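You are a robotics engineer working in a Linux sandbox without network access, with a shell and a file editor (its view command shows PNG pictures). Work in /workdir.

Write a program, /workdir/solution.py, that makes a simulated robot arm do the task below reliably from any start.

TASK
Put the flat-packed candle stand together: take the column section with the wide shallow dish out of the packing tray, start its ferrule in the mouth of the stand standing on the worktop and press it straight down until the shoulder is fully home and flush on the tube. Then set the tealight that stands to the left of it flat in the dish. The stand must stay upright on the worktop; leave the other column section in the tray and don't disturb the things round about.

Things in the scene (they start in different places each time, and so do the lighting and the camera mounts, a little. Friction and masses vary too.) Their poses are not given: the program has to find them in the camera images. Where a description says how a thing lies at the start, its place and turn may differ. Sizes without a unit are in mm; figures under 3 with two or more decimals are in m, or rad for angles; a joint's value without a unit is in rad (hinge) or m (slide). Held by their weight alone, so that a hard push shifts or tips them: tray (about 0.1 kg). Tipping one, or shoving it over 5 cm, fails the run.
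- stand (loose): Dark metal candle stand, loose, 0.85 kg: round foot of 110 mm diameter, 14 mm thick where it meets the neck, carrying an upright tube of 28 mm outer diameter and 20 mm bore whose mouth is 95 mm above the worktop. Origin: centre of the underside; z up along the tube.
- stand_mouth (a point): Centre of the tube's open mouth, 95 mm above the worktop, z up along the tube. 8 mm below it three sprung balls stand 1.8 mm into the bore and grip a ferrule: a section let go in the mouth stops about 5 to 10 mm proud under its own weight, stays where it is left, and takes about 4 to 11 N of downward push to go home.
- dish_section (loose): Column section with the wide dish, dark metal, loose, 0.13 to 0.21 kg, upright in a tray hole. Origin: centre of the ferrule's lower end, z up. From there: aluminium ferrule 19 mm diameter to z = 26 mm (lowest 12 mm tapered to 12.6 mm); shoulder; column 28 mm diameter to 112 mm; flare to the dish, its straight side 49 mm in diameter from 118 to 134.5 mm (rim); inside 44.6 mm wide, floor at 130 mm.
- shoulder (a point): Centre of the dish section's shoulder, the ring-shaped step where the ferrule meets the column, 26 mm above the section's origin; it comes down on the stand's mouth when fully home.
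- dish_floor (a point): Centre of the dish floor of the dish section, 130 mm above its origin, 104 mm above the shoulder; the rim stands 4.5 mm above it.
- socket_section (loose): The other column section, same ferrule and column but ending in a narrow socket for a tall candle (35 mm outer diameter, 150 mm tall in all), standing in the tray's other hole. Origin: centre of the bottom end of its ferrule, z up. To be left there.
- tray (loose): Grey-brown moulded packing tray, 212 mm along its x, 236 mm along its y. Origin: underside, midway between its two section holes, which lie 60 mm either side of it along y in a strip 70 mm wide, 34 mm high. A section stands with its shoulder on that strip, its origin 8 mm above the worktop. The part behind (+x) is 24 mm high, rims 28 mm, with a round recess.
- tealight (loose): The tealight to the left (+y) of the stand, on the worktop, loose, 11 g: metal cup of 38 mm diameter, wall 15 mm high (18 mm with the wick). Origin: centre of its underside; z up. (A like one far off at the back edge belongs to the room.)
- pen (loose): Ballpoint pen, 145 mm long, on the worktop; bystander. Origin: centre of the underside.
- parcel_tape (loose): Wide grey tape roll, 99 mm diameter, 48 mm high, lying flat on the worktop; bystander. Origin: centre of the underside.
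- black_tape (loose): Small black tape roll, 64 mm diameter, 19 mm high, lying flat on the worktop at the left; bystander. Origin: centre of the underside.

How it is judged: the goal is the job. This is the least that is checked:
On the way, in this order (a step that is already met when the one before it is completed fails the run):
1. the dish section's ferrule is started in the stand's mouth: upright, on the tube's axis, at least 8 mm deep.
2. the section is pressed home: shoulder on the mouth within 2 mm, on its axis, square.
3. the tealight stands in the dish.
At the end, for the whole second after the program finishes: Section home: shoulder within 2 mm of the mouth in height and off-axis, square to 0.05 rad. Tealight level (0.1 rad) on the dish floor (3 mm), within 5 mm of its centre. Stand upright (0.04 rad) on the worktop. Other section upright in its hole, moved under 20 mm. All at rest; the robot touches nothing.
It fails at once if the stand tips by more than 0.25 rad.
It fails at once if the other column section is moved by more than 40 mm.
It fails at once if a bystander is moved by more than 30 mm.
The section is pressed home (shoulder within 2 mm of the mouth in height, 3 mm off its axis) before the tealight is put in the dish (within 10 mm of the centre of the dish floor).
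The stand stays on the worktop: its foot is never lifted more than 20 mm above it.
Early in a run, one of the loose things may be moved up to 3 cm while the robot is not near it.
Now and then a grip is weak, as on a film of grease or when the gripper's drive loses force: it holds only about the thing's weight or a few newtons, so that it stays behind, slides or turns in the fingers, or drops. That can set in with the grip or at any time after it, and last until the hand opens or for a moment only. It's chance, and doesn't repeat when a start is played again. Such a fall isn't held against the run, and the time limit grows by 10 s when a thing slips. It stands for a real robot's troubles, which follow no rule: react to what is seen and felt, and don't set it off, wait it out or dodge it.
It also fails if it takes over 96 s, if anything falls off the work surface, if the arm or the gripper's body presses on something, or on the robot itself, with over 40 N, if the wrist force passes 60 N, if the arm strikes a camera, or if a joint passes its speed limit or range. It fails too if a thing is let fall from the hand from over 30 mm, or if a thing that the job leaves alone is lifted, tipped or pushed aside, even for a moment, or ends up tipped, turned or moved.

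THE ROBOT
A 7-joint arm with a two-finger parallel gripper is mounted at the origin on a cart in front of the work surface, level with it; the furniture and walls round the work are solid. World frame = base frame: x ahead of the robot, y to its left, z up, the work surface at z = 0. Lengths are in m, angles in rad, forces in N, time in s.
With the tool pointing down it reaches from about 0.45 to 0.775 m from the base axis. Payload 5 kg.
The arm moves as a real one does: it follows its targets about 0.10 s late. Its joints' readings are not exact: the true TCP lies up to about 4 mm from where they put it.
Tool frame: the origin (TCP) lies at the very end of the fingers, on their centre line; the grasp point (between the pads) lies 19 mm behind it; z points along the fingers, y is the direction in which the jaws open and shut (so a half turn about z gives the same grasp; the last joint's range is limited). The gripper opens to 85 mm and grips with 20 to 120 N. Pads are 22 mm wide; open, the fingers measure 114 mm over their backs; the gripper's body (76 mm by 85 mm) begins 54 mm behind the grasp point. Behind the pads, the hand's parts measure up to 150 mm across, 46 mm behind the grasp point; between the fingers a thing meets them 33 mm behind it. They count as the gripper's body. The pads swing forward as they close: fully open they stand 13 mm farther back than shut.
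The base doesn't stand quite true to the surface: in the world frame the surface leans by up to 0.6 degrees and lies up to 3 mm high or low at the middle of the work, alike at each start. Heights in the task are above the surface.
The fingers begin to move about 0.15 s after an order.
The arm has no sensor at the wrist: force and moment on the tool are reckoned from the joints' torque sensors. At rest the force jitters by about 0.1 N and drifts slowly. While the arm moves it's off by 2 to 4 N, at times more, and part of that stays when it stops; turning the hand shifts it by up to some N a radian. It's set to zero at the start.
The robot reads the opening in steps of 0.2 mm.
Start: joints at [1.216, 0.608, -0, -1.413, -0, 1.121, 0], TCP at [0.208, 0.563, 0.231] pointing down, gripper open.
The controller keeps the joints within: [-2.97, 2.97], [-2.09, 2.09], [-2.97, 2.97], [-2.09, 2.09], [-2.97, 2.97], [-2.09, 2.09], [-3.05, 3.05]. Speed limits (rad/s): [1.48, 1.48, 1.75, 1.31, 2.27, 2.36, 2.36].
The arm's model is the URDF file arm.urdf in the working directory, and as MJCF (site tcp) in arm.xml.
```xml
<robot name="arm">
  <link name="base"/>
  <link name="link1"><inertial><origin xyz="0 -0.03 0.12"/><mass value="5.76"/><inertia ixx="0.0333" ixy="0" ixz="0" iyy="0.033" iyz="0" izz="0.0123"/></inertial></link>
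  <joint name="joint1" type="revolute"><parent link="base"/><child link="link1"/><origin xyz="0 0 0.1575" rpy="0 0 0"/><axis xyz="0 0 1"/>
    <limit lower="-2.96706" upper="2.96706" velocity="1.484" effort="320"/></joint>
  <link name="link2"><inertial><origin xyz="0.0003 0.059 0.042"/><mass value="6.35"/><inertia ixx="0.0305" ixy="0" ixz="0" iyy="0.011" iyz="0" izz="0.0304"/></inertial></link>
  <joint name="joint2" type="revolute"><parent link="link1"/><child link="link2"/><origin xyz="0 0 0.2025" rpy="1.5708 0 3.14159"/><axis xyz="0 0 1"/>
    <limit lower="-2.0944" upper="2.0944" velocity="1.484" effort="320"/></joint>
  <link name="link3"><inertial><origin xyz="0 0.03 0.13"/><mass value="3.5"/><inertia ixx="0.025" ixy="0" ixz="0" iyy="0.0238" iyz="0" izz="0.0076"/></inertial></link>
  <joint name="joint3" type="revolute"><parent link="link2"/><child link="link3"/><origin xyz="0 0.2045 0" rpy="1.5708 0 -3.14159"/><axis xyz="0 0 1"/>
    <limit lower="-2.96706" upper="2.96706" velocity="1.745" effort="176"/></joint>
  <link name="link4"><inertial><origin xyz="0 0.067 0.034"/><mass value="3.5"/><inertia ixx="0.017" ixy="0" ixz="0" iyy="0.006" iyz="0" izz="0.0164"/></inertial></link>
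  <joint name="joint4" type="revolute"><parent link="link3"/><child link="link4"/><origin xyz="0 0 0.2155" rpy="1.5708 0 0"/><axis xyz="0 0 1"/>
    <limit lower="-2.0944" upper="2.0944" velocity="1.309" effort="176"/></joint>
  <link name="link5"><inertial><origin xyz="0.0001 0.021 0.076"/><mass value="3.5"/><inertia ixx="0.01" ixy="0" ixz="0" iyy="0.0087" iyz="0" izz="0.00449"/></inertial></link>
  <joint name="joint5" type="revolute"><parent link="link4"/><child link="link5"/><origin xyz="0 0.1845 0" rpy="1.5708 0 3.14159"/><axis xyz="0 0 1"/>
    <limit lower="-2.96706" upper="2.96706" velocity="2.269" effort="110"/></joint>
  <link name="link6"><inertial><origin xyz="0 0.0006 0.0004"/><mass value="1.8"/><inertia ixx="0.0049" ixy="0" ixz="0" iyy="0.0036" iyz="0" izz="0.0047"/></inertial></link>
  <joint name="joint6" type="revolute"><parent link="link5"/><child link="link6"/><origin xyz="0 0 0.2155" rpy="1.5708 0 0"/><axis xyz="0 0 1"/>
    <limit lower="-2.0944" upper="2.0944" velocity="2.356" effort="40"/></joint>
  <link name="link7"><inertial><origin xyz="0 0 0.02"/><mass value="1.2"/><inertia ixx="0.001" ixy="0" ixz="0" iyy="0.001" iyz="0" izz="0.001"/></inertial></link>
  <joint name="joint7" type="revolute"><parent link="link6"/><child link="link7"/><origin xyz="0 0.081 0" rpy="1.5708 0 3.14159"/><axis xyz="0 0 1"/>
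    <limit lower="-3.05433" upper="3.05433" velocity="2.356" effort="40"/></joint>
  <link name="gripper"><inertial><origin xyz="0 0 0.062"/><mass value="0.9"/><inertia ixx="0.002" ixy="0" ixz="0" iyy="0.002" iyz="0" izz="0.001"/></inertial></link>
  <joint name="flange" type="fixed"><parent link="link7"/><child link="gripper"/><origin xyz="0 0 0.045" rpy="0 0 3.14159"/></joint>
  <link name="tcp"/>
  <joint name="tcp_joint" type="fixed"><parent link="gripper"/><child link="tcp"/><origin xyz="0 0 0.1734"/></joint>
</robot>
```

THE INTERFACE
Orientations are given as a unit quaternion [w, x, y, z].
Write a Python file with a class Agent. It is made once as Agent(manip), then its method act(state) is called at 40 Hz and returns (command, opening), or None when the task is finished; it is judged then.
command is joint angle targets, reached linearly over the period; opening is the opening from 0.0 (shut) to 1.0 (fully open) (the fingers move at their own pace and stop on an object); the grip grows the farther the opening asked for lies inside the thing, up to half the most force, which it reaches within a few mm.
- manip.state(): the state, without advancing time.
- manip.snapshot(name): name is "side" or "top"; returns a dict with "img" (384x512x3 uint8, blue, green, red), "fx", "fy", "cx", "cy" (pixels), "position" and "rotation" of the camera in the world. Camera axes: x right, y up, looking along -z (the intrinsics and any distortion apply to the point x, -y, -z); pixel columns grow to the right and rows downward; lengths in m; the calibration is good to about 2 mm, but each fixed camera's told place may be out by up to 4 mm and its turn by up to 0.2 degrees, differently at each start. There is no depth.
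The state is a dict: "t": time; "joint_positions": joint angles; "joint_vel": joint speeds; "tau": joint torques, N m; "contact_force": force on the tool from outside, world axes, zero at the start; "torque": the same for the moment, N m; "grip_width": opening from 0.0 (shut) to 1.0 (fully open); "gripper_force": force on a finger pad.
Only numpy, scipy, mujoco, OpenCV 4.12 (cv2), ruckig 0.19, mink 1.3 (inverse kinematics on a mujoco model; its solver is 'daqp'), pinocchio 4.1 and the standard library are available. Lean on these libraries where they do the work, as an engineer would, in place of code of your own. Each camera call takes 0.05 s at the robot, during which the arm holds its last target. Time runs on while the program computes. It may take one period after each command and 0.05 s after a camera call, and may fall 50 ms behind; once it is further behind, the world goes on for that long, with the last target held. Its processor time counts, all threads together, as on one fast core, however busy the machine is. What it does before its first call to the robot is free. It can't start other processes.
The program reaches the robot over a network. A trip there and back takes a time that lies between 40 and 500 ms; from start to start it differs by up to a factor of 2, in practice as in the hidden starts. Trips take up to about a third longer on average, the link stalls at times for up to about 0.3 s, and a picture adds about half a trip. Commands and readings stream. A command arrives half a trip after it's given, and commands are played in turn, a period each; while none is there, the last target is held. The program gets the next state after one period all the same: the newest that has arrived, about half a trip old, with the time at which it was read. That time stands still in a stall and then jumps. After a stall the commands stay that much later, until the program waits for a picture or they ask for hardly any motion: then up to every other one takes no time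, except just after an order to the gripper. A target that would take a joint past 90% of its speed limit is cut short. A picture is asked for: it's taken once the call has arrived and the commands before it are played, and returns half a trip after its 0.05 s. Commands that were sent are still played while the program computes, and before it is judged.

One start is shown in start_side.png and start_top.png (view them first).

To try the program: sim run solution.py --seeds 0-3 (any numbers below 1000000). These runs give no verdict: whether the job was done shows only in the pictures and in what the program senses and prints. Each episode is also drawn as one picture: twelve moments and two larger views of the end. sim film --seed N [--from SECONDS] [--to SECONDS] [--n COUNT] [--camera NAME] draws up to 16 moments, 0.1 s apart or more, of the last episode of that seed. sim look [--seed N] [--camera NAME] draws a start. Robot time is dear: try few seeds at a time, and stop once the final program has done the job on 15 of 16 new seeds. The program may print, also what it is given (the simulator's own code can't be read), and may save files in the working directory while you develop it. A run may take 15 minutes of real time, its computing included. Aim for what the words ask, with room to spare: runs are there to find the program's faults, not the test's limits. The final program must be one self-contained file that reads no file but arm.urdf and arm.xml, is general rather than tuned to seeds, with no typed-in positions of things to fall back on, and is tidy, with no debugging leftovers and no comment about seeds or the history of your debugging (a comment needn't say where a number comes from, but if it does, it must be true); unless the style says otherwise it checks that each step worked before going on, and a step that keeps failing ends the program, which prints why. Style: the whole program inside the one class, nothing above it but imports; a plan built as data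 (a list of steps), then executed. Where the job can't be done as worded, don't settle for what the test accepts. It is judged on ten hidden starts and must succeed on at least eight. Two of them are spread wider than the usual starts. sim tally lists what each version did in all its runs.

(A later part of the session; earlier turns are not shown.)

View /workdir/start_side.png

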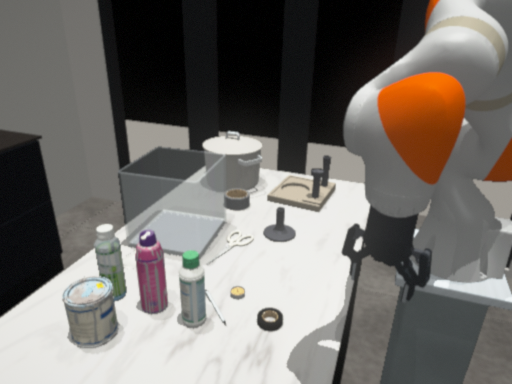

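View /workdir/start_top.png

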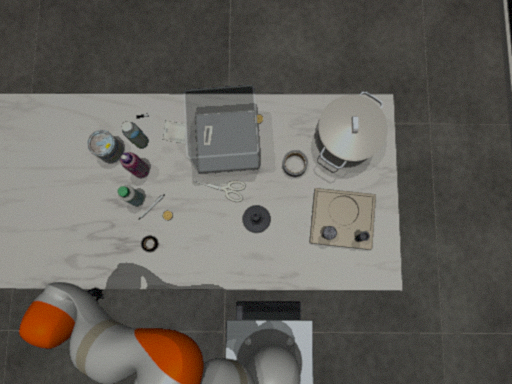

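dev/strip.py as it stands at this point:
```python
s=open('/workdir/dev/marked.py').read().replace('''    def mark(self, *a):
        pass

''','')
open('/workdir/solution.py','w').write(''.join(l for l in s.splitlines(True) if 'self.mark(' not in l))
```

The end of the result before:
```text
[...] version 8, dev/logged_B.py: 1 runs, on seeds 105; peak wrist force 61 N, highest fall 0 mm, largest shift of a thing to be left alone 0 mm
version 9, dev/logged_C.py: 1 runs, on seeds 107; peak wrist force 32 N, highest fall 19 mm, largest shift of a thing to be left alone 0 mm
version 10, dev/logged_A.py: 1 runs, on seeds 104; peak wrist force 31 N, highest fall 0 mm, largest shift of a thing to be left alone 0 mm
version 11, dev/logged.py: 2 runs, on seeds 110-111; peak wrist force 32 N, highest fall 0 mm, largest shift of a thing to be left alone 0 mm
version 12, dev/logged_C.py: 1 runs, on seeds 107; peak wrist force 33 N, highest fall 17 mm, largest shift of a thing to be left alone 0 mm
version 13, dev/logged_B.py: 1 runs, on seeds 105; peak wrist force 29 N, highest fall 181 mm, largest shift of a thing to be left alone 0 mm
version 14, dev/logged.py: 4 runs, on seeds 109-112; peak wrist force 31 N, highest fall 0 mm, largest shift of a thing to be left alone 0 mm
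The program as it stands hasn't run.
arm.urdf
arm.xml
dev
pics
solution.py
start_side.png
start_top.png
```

```bash
cd /workdir && sed -n 272,425p solution.py
```

```text
            yield from self.fingers(0.08)
            squeezed = self.DISH_WIDTH - 0.005
            yield from self.pinch_twice(np.r_[self.stand, floor - 0.012], 0.075, squeezed, squeezed)
            if not self.holding():
                raise self.Lost("it is not in the stand")
            self.proud = (yield from self.feel_down(floor - 0.027, self.PRESS_FORCE)) is None
            yield from self.fingers(0.064)
        start, self.proud = floor + (0.018 if self.proud else 0.006), True
        yield from self.line(np.r_[self.stand, start])
        yield from self.shut("the dish")
        self.floor = yield from self.feel_down(floor - 0.004, self.PRESS_FORCE)
        if self.floor is None:
            raise self.Lost("it is not in the stand")
        self.require(self.floor < floor + 0.0009, f"it stands {(self.floor - floor) * 1000:.1f} mm proud")

    def find_tealight(self):
        top = yield from self.survey()
        self.stand = self.locate_stand(top)
        self.tealight = None
        if self.wax_on_dish(top) is None:
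            spots = self.round_spots(top, 0.018, 0.014, self.WAX[1], 0.18)
            self.require(spots, "it is not to be seen upright within reach")
            self.tealight = self.refine(top, spots[0], self.WAX)
            self.require(np.linalg.norm(self.tealight - self.stand) > 0.08, "it lies too close to the column for the hand")
            self.yaw = self.freest_yaw(top, self.tealight, self.TEALIGHT_WIDTH / 2)

    def take_tealight(self):
        """Centres the cup in the hand and grips its upper half, on the worktop or askew on the dish."""
        if self.tealight is None:
            self.yaw = 0.0
            dish = yield from self.gauge_dish(self.stand, self.floor - self.level - 0.012)
            self.dish_lean = dish - self.stand
            yield from self.fingers(0.066)
            grip = np.r_[dish, self.floor + self.TEALIGHT_GRIP]
        else:
            self.gap = 0.058
            setback = self.setback(self.gap)
            yield from self.travel(self.above(self.tealight, 0.22), self.down(self.yaw + np.pi / 4))
            yield from self.line(self.above(self.tealight, 0.006 - setback), speed=0.3)
            touch = yield from self.feel_down(self.level - setback - 0.008, pads_free=True)
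            self.require(touch is not None, "the fingertips did not meet the worktop")
            grip = np.r_[self.tealight, touch + setback + self.TEALIGHT_GRIP]
        yield from self.pinch_twice(grip, 0.054, self.TEALIGHT_WIDTH + self.FIRST_TOUCH, self.TEALIGHT_WIDTH - 0.0035)
        self.require(self.holding(), "the fingers closed on nothing")
        self.keep_attitude()

    def set_tealight(self):
        seat = np.r_[self.stand + self.dish_lean, self.floor + self.TEALIGHT_GRIP]
        yield from self.line(np.r_[self.pose(self.q)[0][:2], seat[2] + 0.018], speed=0.3)
        self.require_held()
        yield from self.line(seat + [0, 0, 0.018], speed=0.3)
        yield from self.line(seat + [0, 0, 0.005])
        yield from self.settle()
        self.require_held()
        stop = yield from self.feel_down(seat[2] - 0.003, 3.0)
        yield from self.fingers(0.052)
        self.require(stop is None or stop < seat[2] + 0.0025, "it met the dish's rim")

    def confirm(self):
        top = yield from self.survey()
        wax = self.wax_on_dish(top)
        self.require(wax is not None, "the tealight is not in the dish")
        off = wax - self.locate_stand(top) - self.dish_lean
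        self.require(np.linalg.norm(off) < 0.004, "the tealight sits off centre")
        proud = self.floor - self.mouth - self.FLOOR_HEIGHT
        print(f"Done: the shoulder felt {proud * 1000:+.1f} mm from home, "
              f"and the tealight is seen {np.linalg.norm(off) * 1000:.1f} mm off centre.")

    # ---- Seeing

    def survey(self):
        """Takes the empty hand out of the cameras' way and returns the picture from above."""
        if np.abs(self.q - self.home).max() > 1e-3:
            here = self.pose(self.q)[0]
            yield from self.line(np.maximum(here, self.above(here[:2], self.clear_height)), speed=0.3, accel=1.5)
            yield from self.swing(self.home)
        return self.picture("top")

    def picture(self, name):
        """A snapshot, with the camera's place corrected by what has been felt."""
        view = dict(self.manip.snapshot(name))
        view["position"] = view["position"] + self.camera_shift[name]
        view["axes"] = Rotation.from_quat(view["rotation"], scalar_first=True).as_matrix()
        view["img"] = view["img"].astype(np.float32)
        if name == "side":
            self.side_eye = view["position"]
        return view

    @staticmethod
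    def colours(view, points):
        p = (points - view["position"]) @ view["axes"]
        u = view["cx"] - view["fx"] * p[..., 0] / p[..., 2]
        v = view["cy"] + view["fy"] * p[..., 1] / p[..., 2]
        return cv2.remap(view["img"], u.astype(np.float32), v.astype(np.float32), cv2.INTER_LINEAR)

    def plan_view(self, view, xy, height):
        return self.colours(view, np.dstack([xy, np.full(xy.shape[:2], height)]))

    @staticmethod
    def lattice(xs, ys):
        return np.stack(np.meshgrid(xs, ys, indexing="ij"), -1)

    @staticmethod
    def compass(count):
        angles = np.arange(count) * 2 * np.pi / count
        return np.c_[np.cos(angles), np.sin(angles)]

    def round_spots(self, view, radius, height, colour, least):
        """Places within reach where a disc stands out on nearly all sides, best first."""
        shade = np.log(self.plan_view(view, self.work_area, height) + 10) @ np.float32(colour)
        shade = cv2.GaussianBlur(shade, (0, 0), 0.8)

        def shifted(by):
            matrix = np.float32([[1, 0, -by[1] / self.CELL], [0, 1, -by[0] / self.CELL]])
            return cv2.warpAffine(shade, matrix, shade.shape[::-1], borderMode=cv2.BORDER_REPLICATE)

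        contrast = [np.minimum(shifted(u * (radius - 0.005)), shifted(u * radius * 0.4)) - shifted(u * (radius + 0.006))
                    for u in self.compass(16)]
        score = np.sort(np.dstack(contrast))[..., 2:10].mean(-1)
        reach = np.linalg.norm(self.work_area, axis=-1)
        peak = (score == cv2.dilate(score, np.ones((11, 11)))) & (score > least) & (reach > 0.36) & (reach < 0.8)
        return list(self.work_area[peak][np.argsort(-score[peak])[:8]])

    @staticmethod
    def silhouette(view, xy, outline):
        """The discs that an upright round thing covers, seen against the level of its top."""
        z, radius = np.array(outline).T
        levels = np.union1d(z, np.arange(z[0], z[-1], 0.008))
        eye = view["position"]
        scale = (eye[2] - z[-1]) / (eye[2] - levels)
        return eye[:2] + (xy - eye[:2]) * scale[:, None], np.interp(levels, z, radius) * scale

    def match(self, view, xy, shape, search=0.02):
        """Correlation and place of the best fit of a shape's silhouette near xy."""
        outline, colour = shape
        cell = 0.002
        centres, radii = self.silhouette(view, xy, outline)
        margin = round(search / cell)
        half = margin + round((np.abs(centres - xy).max(1) + radii + 0.012).max() / cell)
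        ticks = np.arange(-half, half + 1) * cell
        grid = xy + self.lattice(ticks, ticks)
        shade = self.plan_view(view, grid, outline[-1][0]) @ np.float32(colour)
        outside = (np.linalg.norm(grid[margin:-margin, margin:-margin, None] - centres, axis=-1) - radii).min(-1)
        template = np.clip(0.5 - outside / 0.006, 0, 1).astype(np.float32)
        score = cv2.matchTemplate(shade, template, cv2.TM_CCOEFF_NORMED, mask=np.float32(outside < 0.012))
        score = np.nan_to_num(score, posinf=0)
        return score.max(), xy + (np.array(np.unravel_index(score.argmax(), score.shape)) - margin) * cell

    def refine(self, view, xy, shape):
        """Fits a shape's silhouette to the edges round it, to a fraction of a pixel."""
        outline, colour = shape
        across = np.linspace(-0.006, 0.006, 13)
        for _ in range(3):
            centres, radii = self.silhouette(view, xy, outline)
```

```bash
cd /workdir && python - <<'E'
p='dev/marked.py'
s=open(p).read()
a='''            self.require(np.linalg.norm(self.tealight - self.stand) > 0.08, "it lies too close to the column for the hand")
'''
b='''            room = np.linalg.norm(self.tealight - self.stand)
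            self.require(room > 0.08, "it lies too close to the column for the hand")
'''
assert a in s
open(p,'w').write(s.replace(a,b))
E
python dev/strip.py && python -m pyflakes solution.py 2>&1 | head; awk 'length>120' solution.py; md5sum solution.py; sim run solution.py --seeds 200-203
```

```text
b20e685b9c49799dda58577c0b04a538  solution.py
seed 200: ran (64.53 s, 0.53 s of it while the program computed)
  peaks (forces smoothed over 0.04 s; joint_speed as a share of its limit): {'wrist_N': 31.16, 'joint_speed': 0.75}
  printed:
    Could not set the tealight in the dish: it slid out of the fingers. Next: find the tealight.
    Done: the shoulder felt -0.0 mm from home, and the tealight is seen 0.9 mm off centre.
seed 201: ran (58.0 s, 0.59 s of it while the program computed)
  peaks (forces smoothed over 0.04 s; joint_speed as a share of its limit): {'wrist_N': 30.44, 'joint_speed': 0.75}
  printed:
    Done: the shoulder felt -0.1 mm from home, and the tealight is seen 1.2 mm off centre.
seed 202: ran (57.63 s, 0.53 s of it while the program computed)
  peaks (forces smoothed over 0.04 s; joint_speed as a share of its limit): {'wrist_N': 30.67, 'joint_speed': 0.75}
  printed:
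    Done: the shoulder felt -0.0 mm from home, and the tealight is seen 0.5 mm off centre.
seed 203: ran (54.13 s, 0.5 s of it while the program computed)
  peaks (forces smoothed over 0.04 s; joint_speed as a share of its limit): {'wrist_N': 32.96, 'joint_speed': 0.75}
  printed:
    Done: the shoulder felt +0.0 mm from home, and the tealight is seen 2.5 mm off centre.
seed 200 drawn, picture: /workdir/pics/film_41_200.png
seed 201 drawn, picture: /workdir/pics/film_41_201.png
seed 202 drawn, picture: /workdir/pics/film_41_202.png
seed 203 drawn, picture: /workdir/pics/film_41_203.png
4 run
```

View /workdir/pics/film_41_200.png

View /workdir/pics/film_41_201.png

View /workdir/pics/film_41_202.png

View /workdir/pics/film_41_203.png

```bash
cd /workdir && sim tally | tail -3
```

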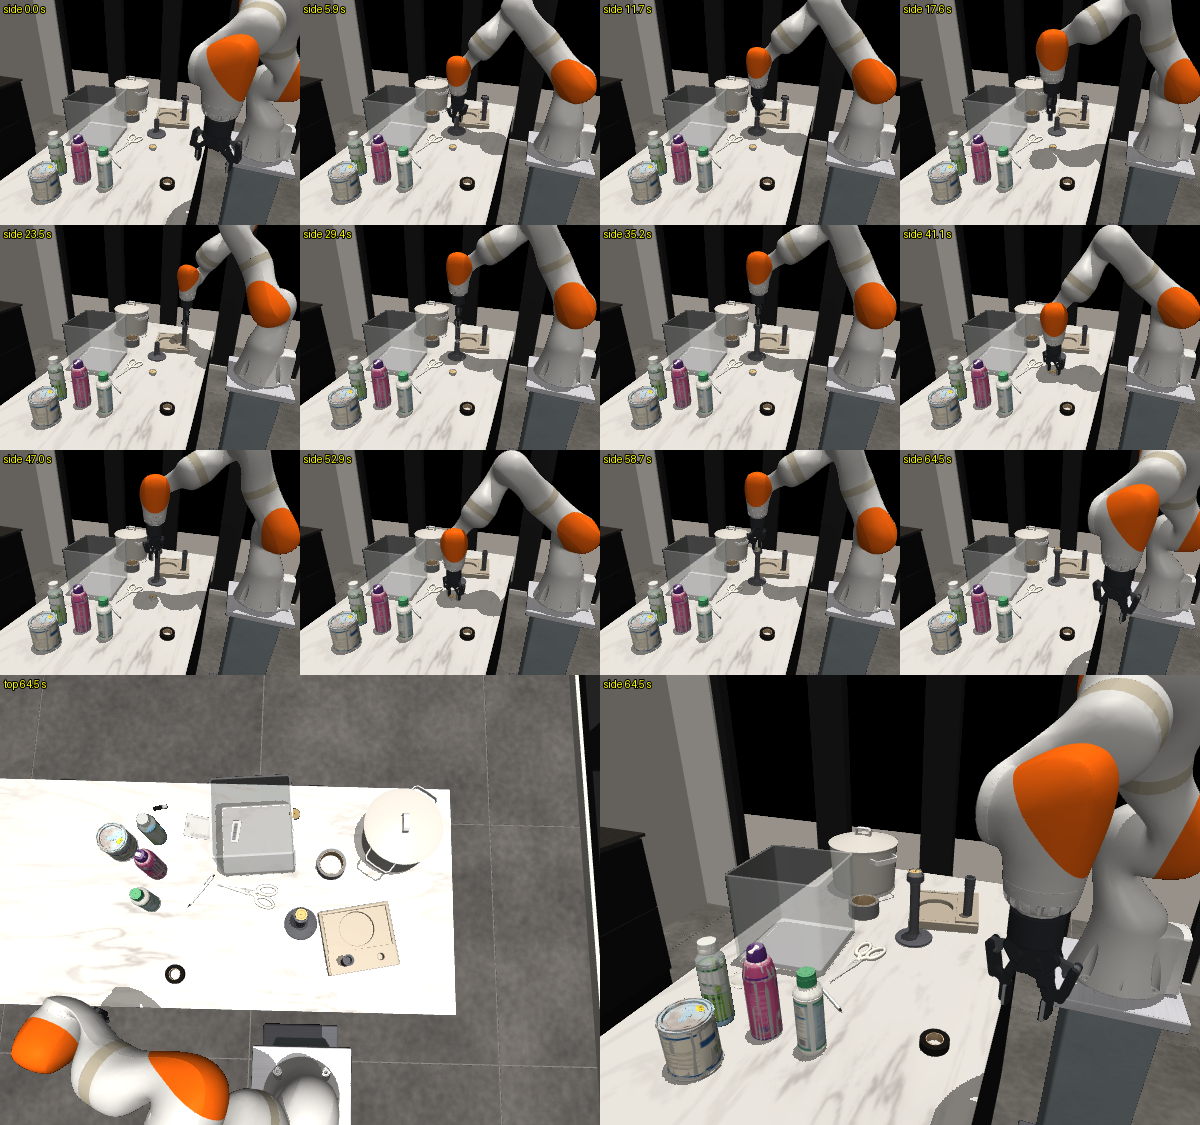

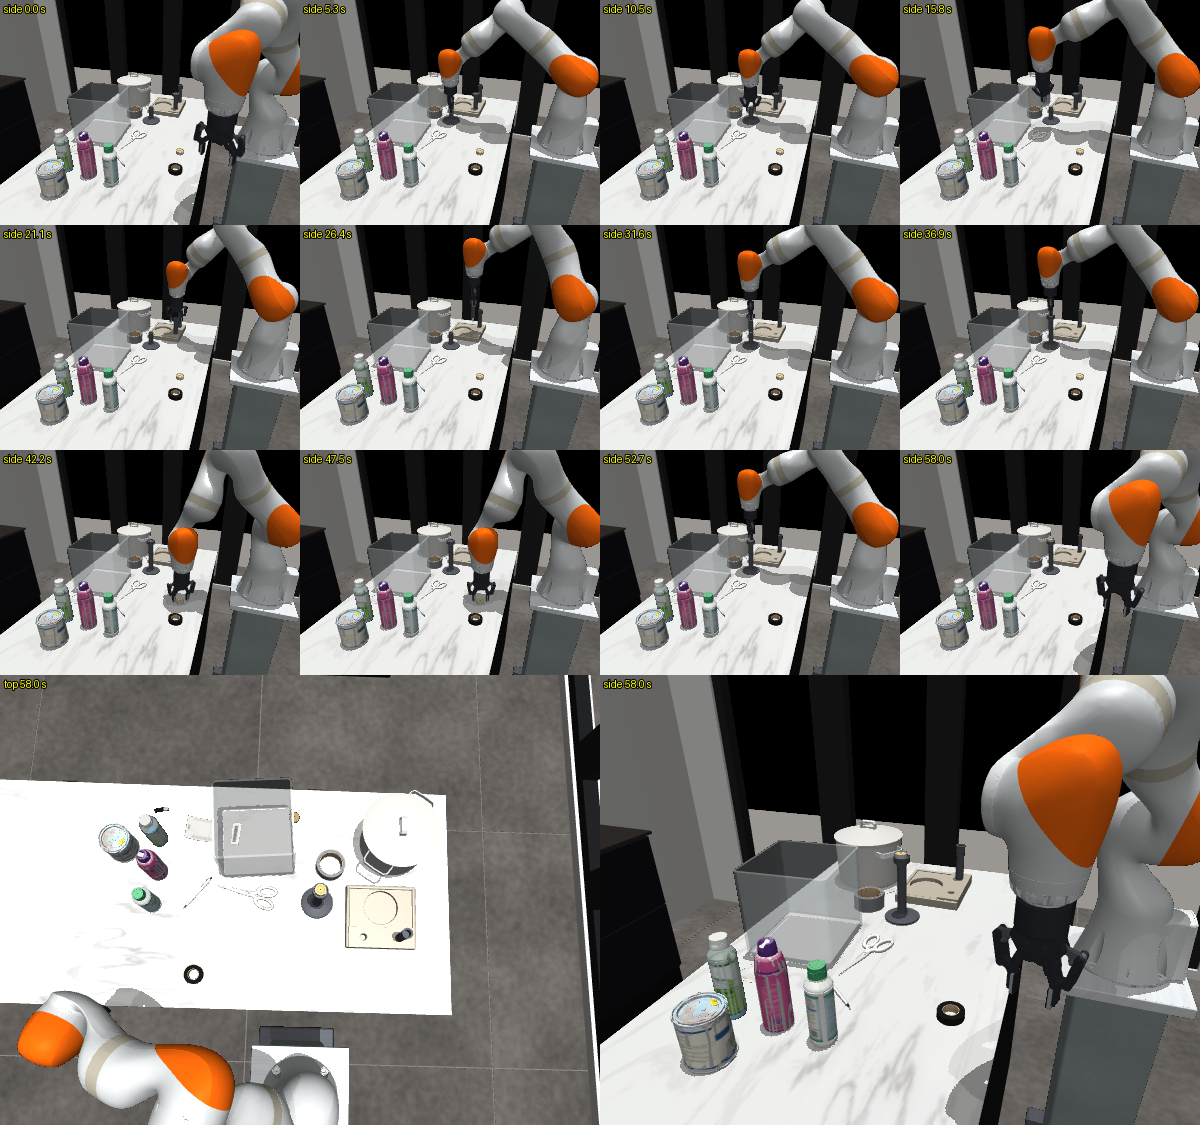

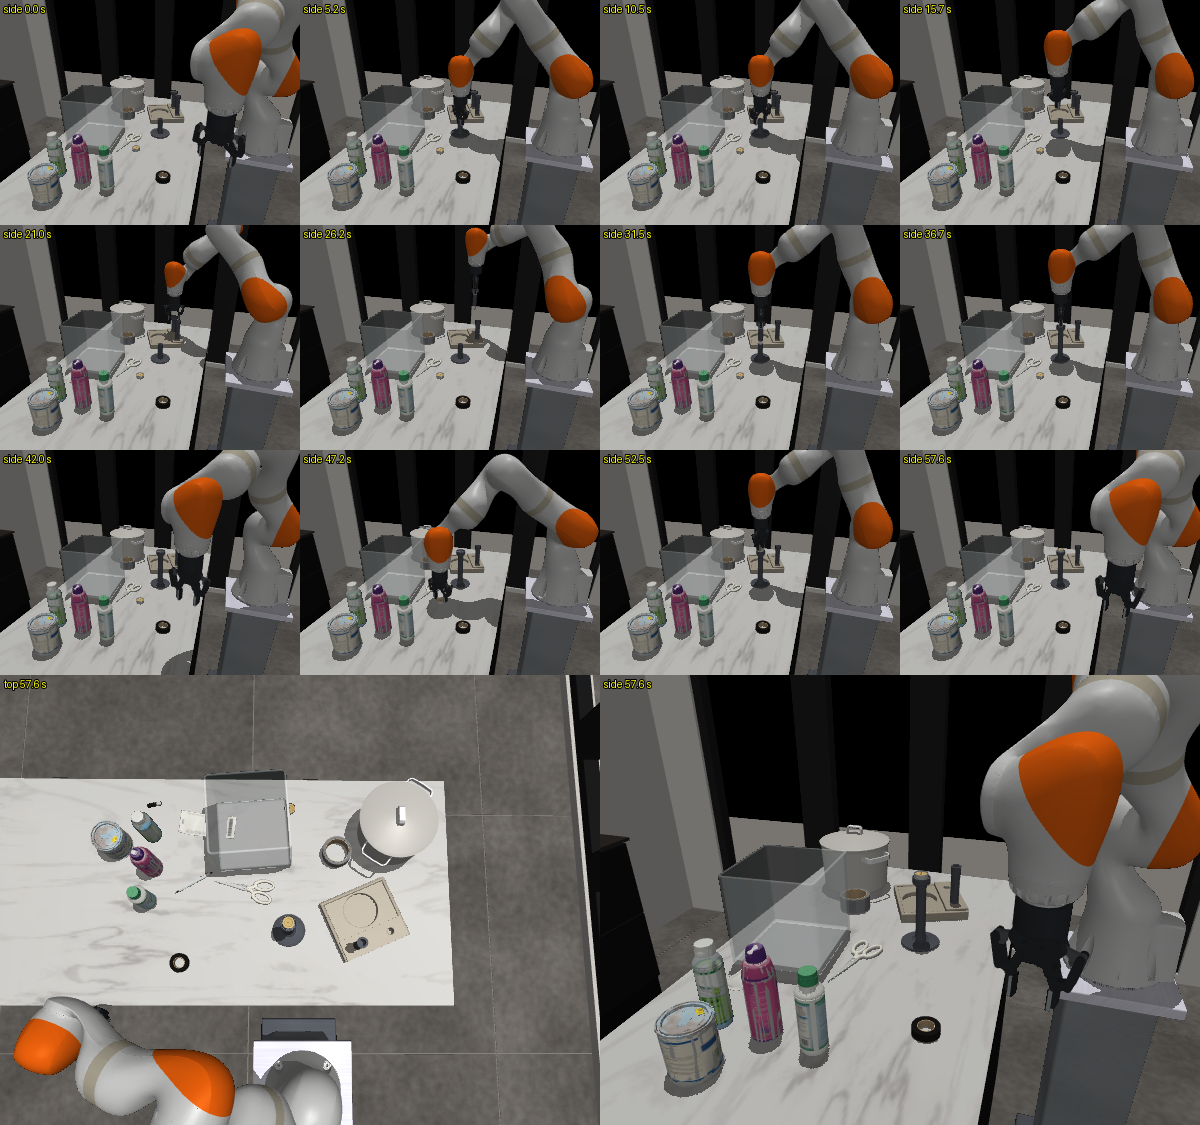

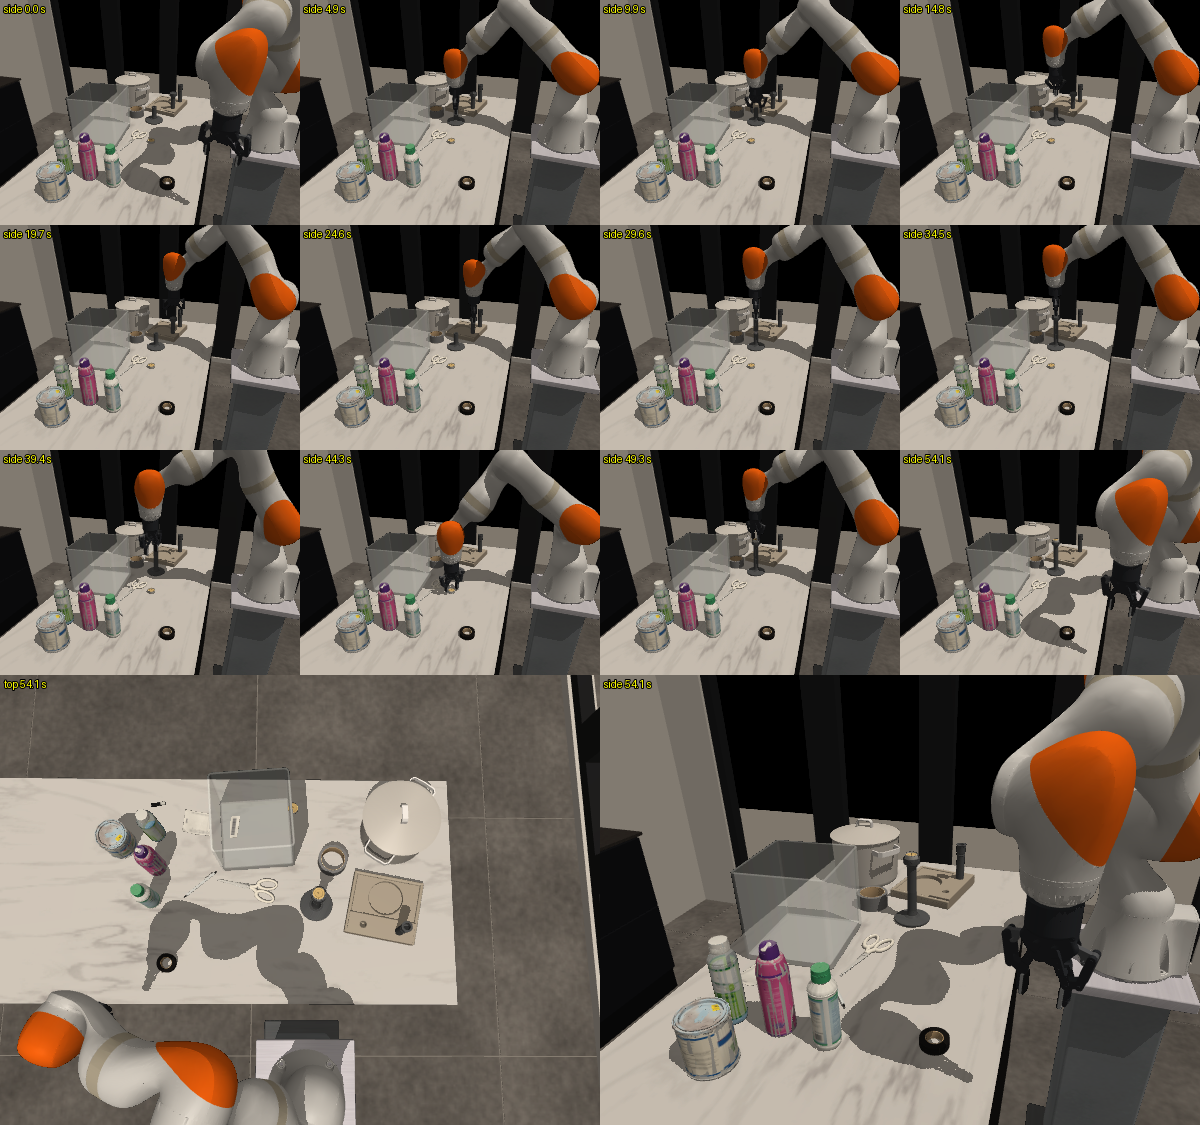

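```text
version 13, dev/logged_B.py: 1 runs, on seeds 105; peak wrist force 29 N, highest fall 181 mm, largest shift of a thing to be left alone 0 mm
version 14, dev/logged.py: 4 runs, on seeds 109-112; peak wrist force 31 N, highest fall 0 mm, largest shift of a thing to be left alone 0 mm
version 15, solution.py as it stands: 4 runs, on seeds 200-203; peak wrist force 33 N, highest fall 0 mm, largest shift of a thing to be left alone 0 mm
```

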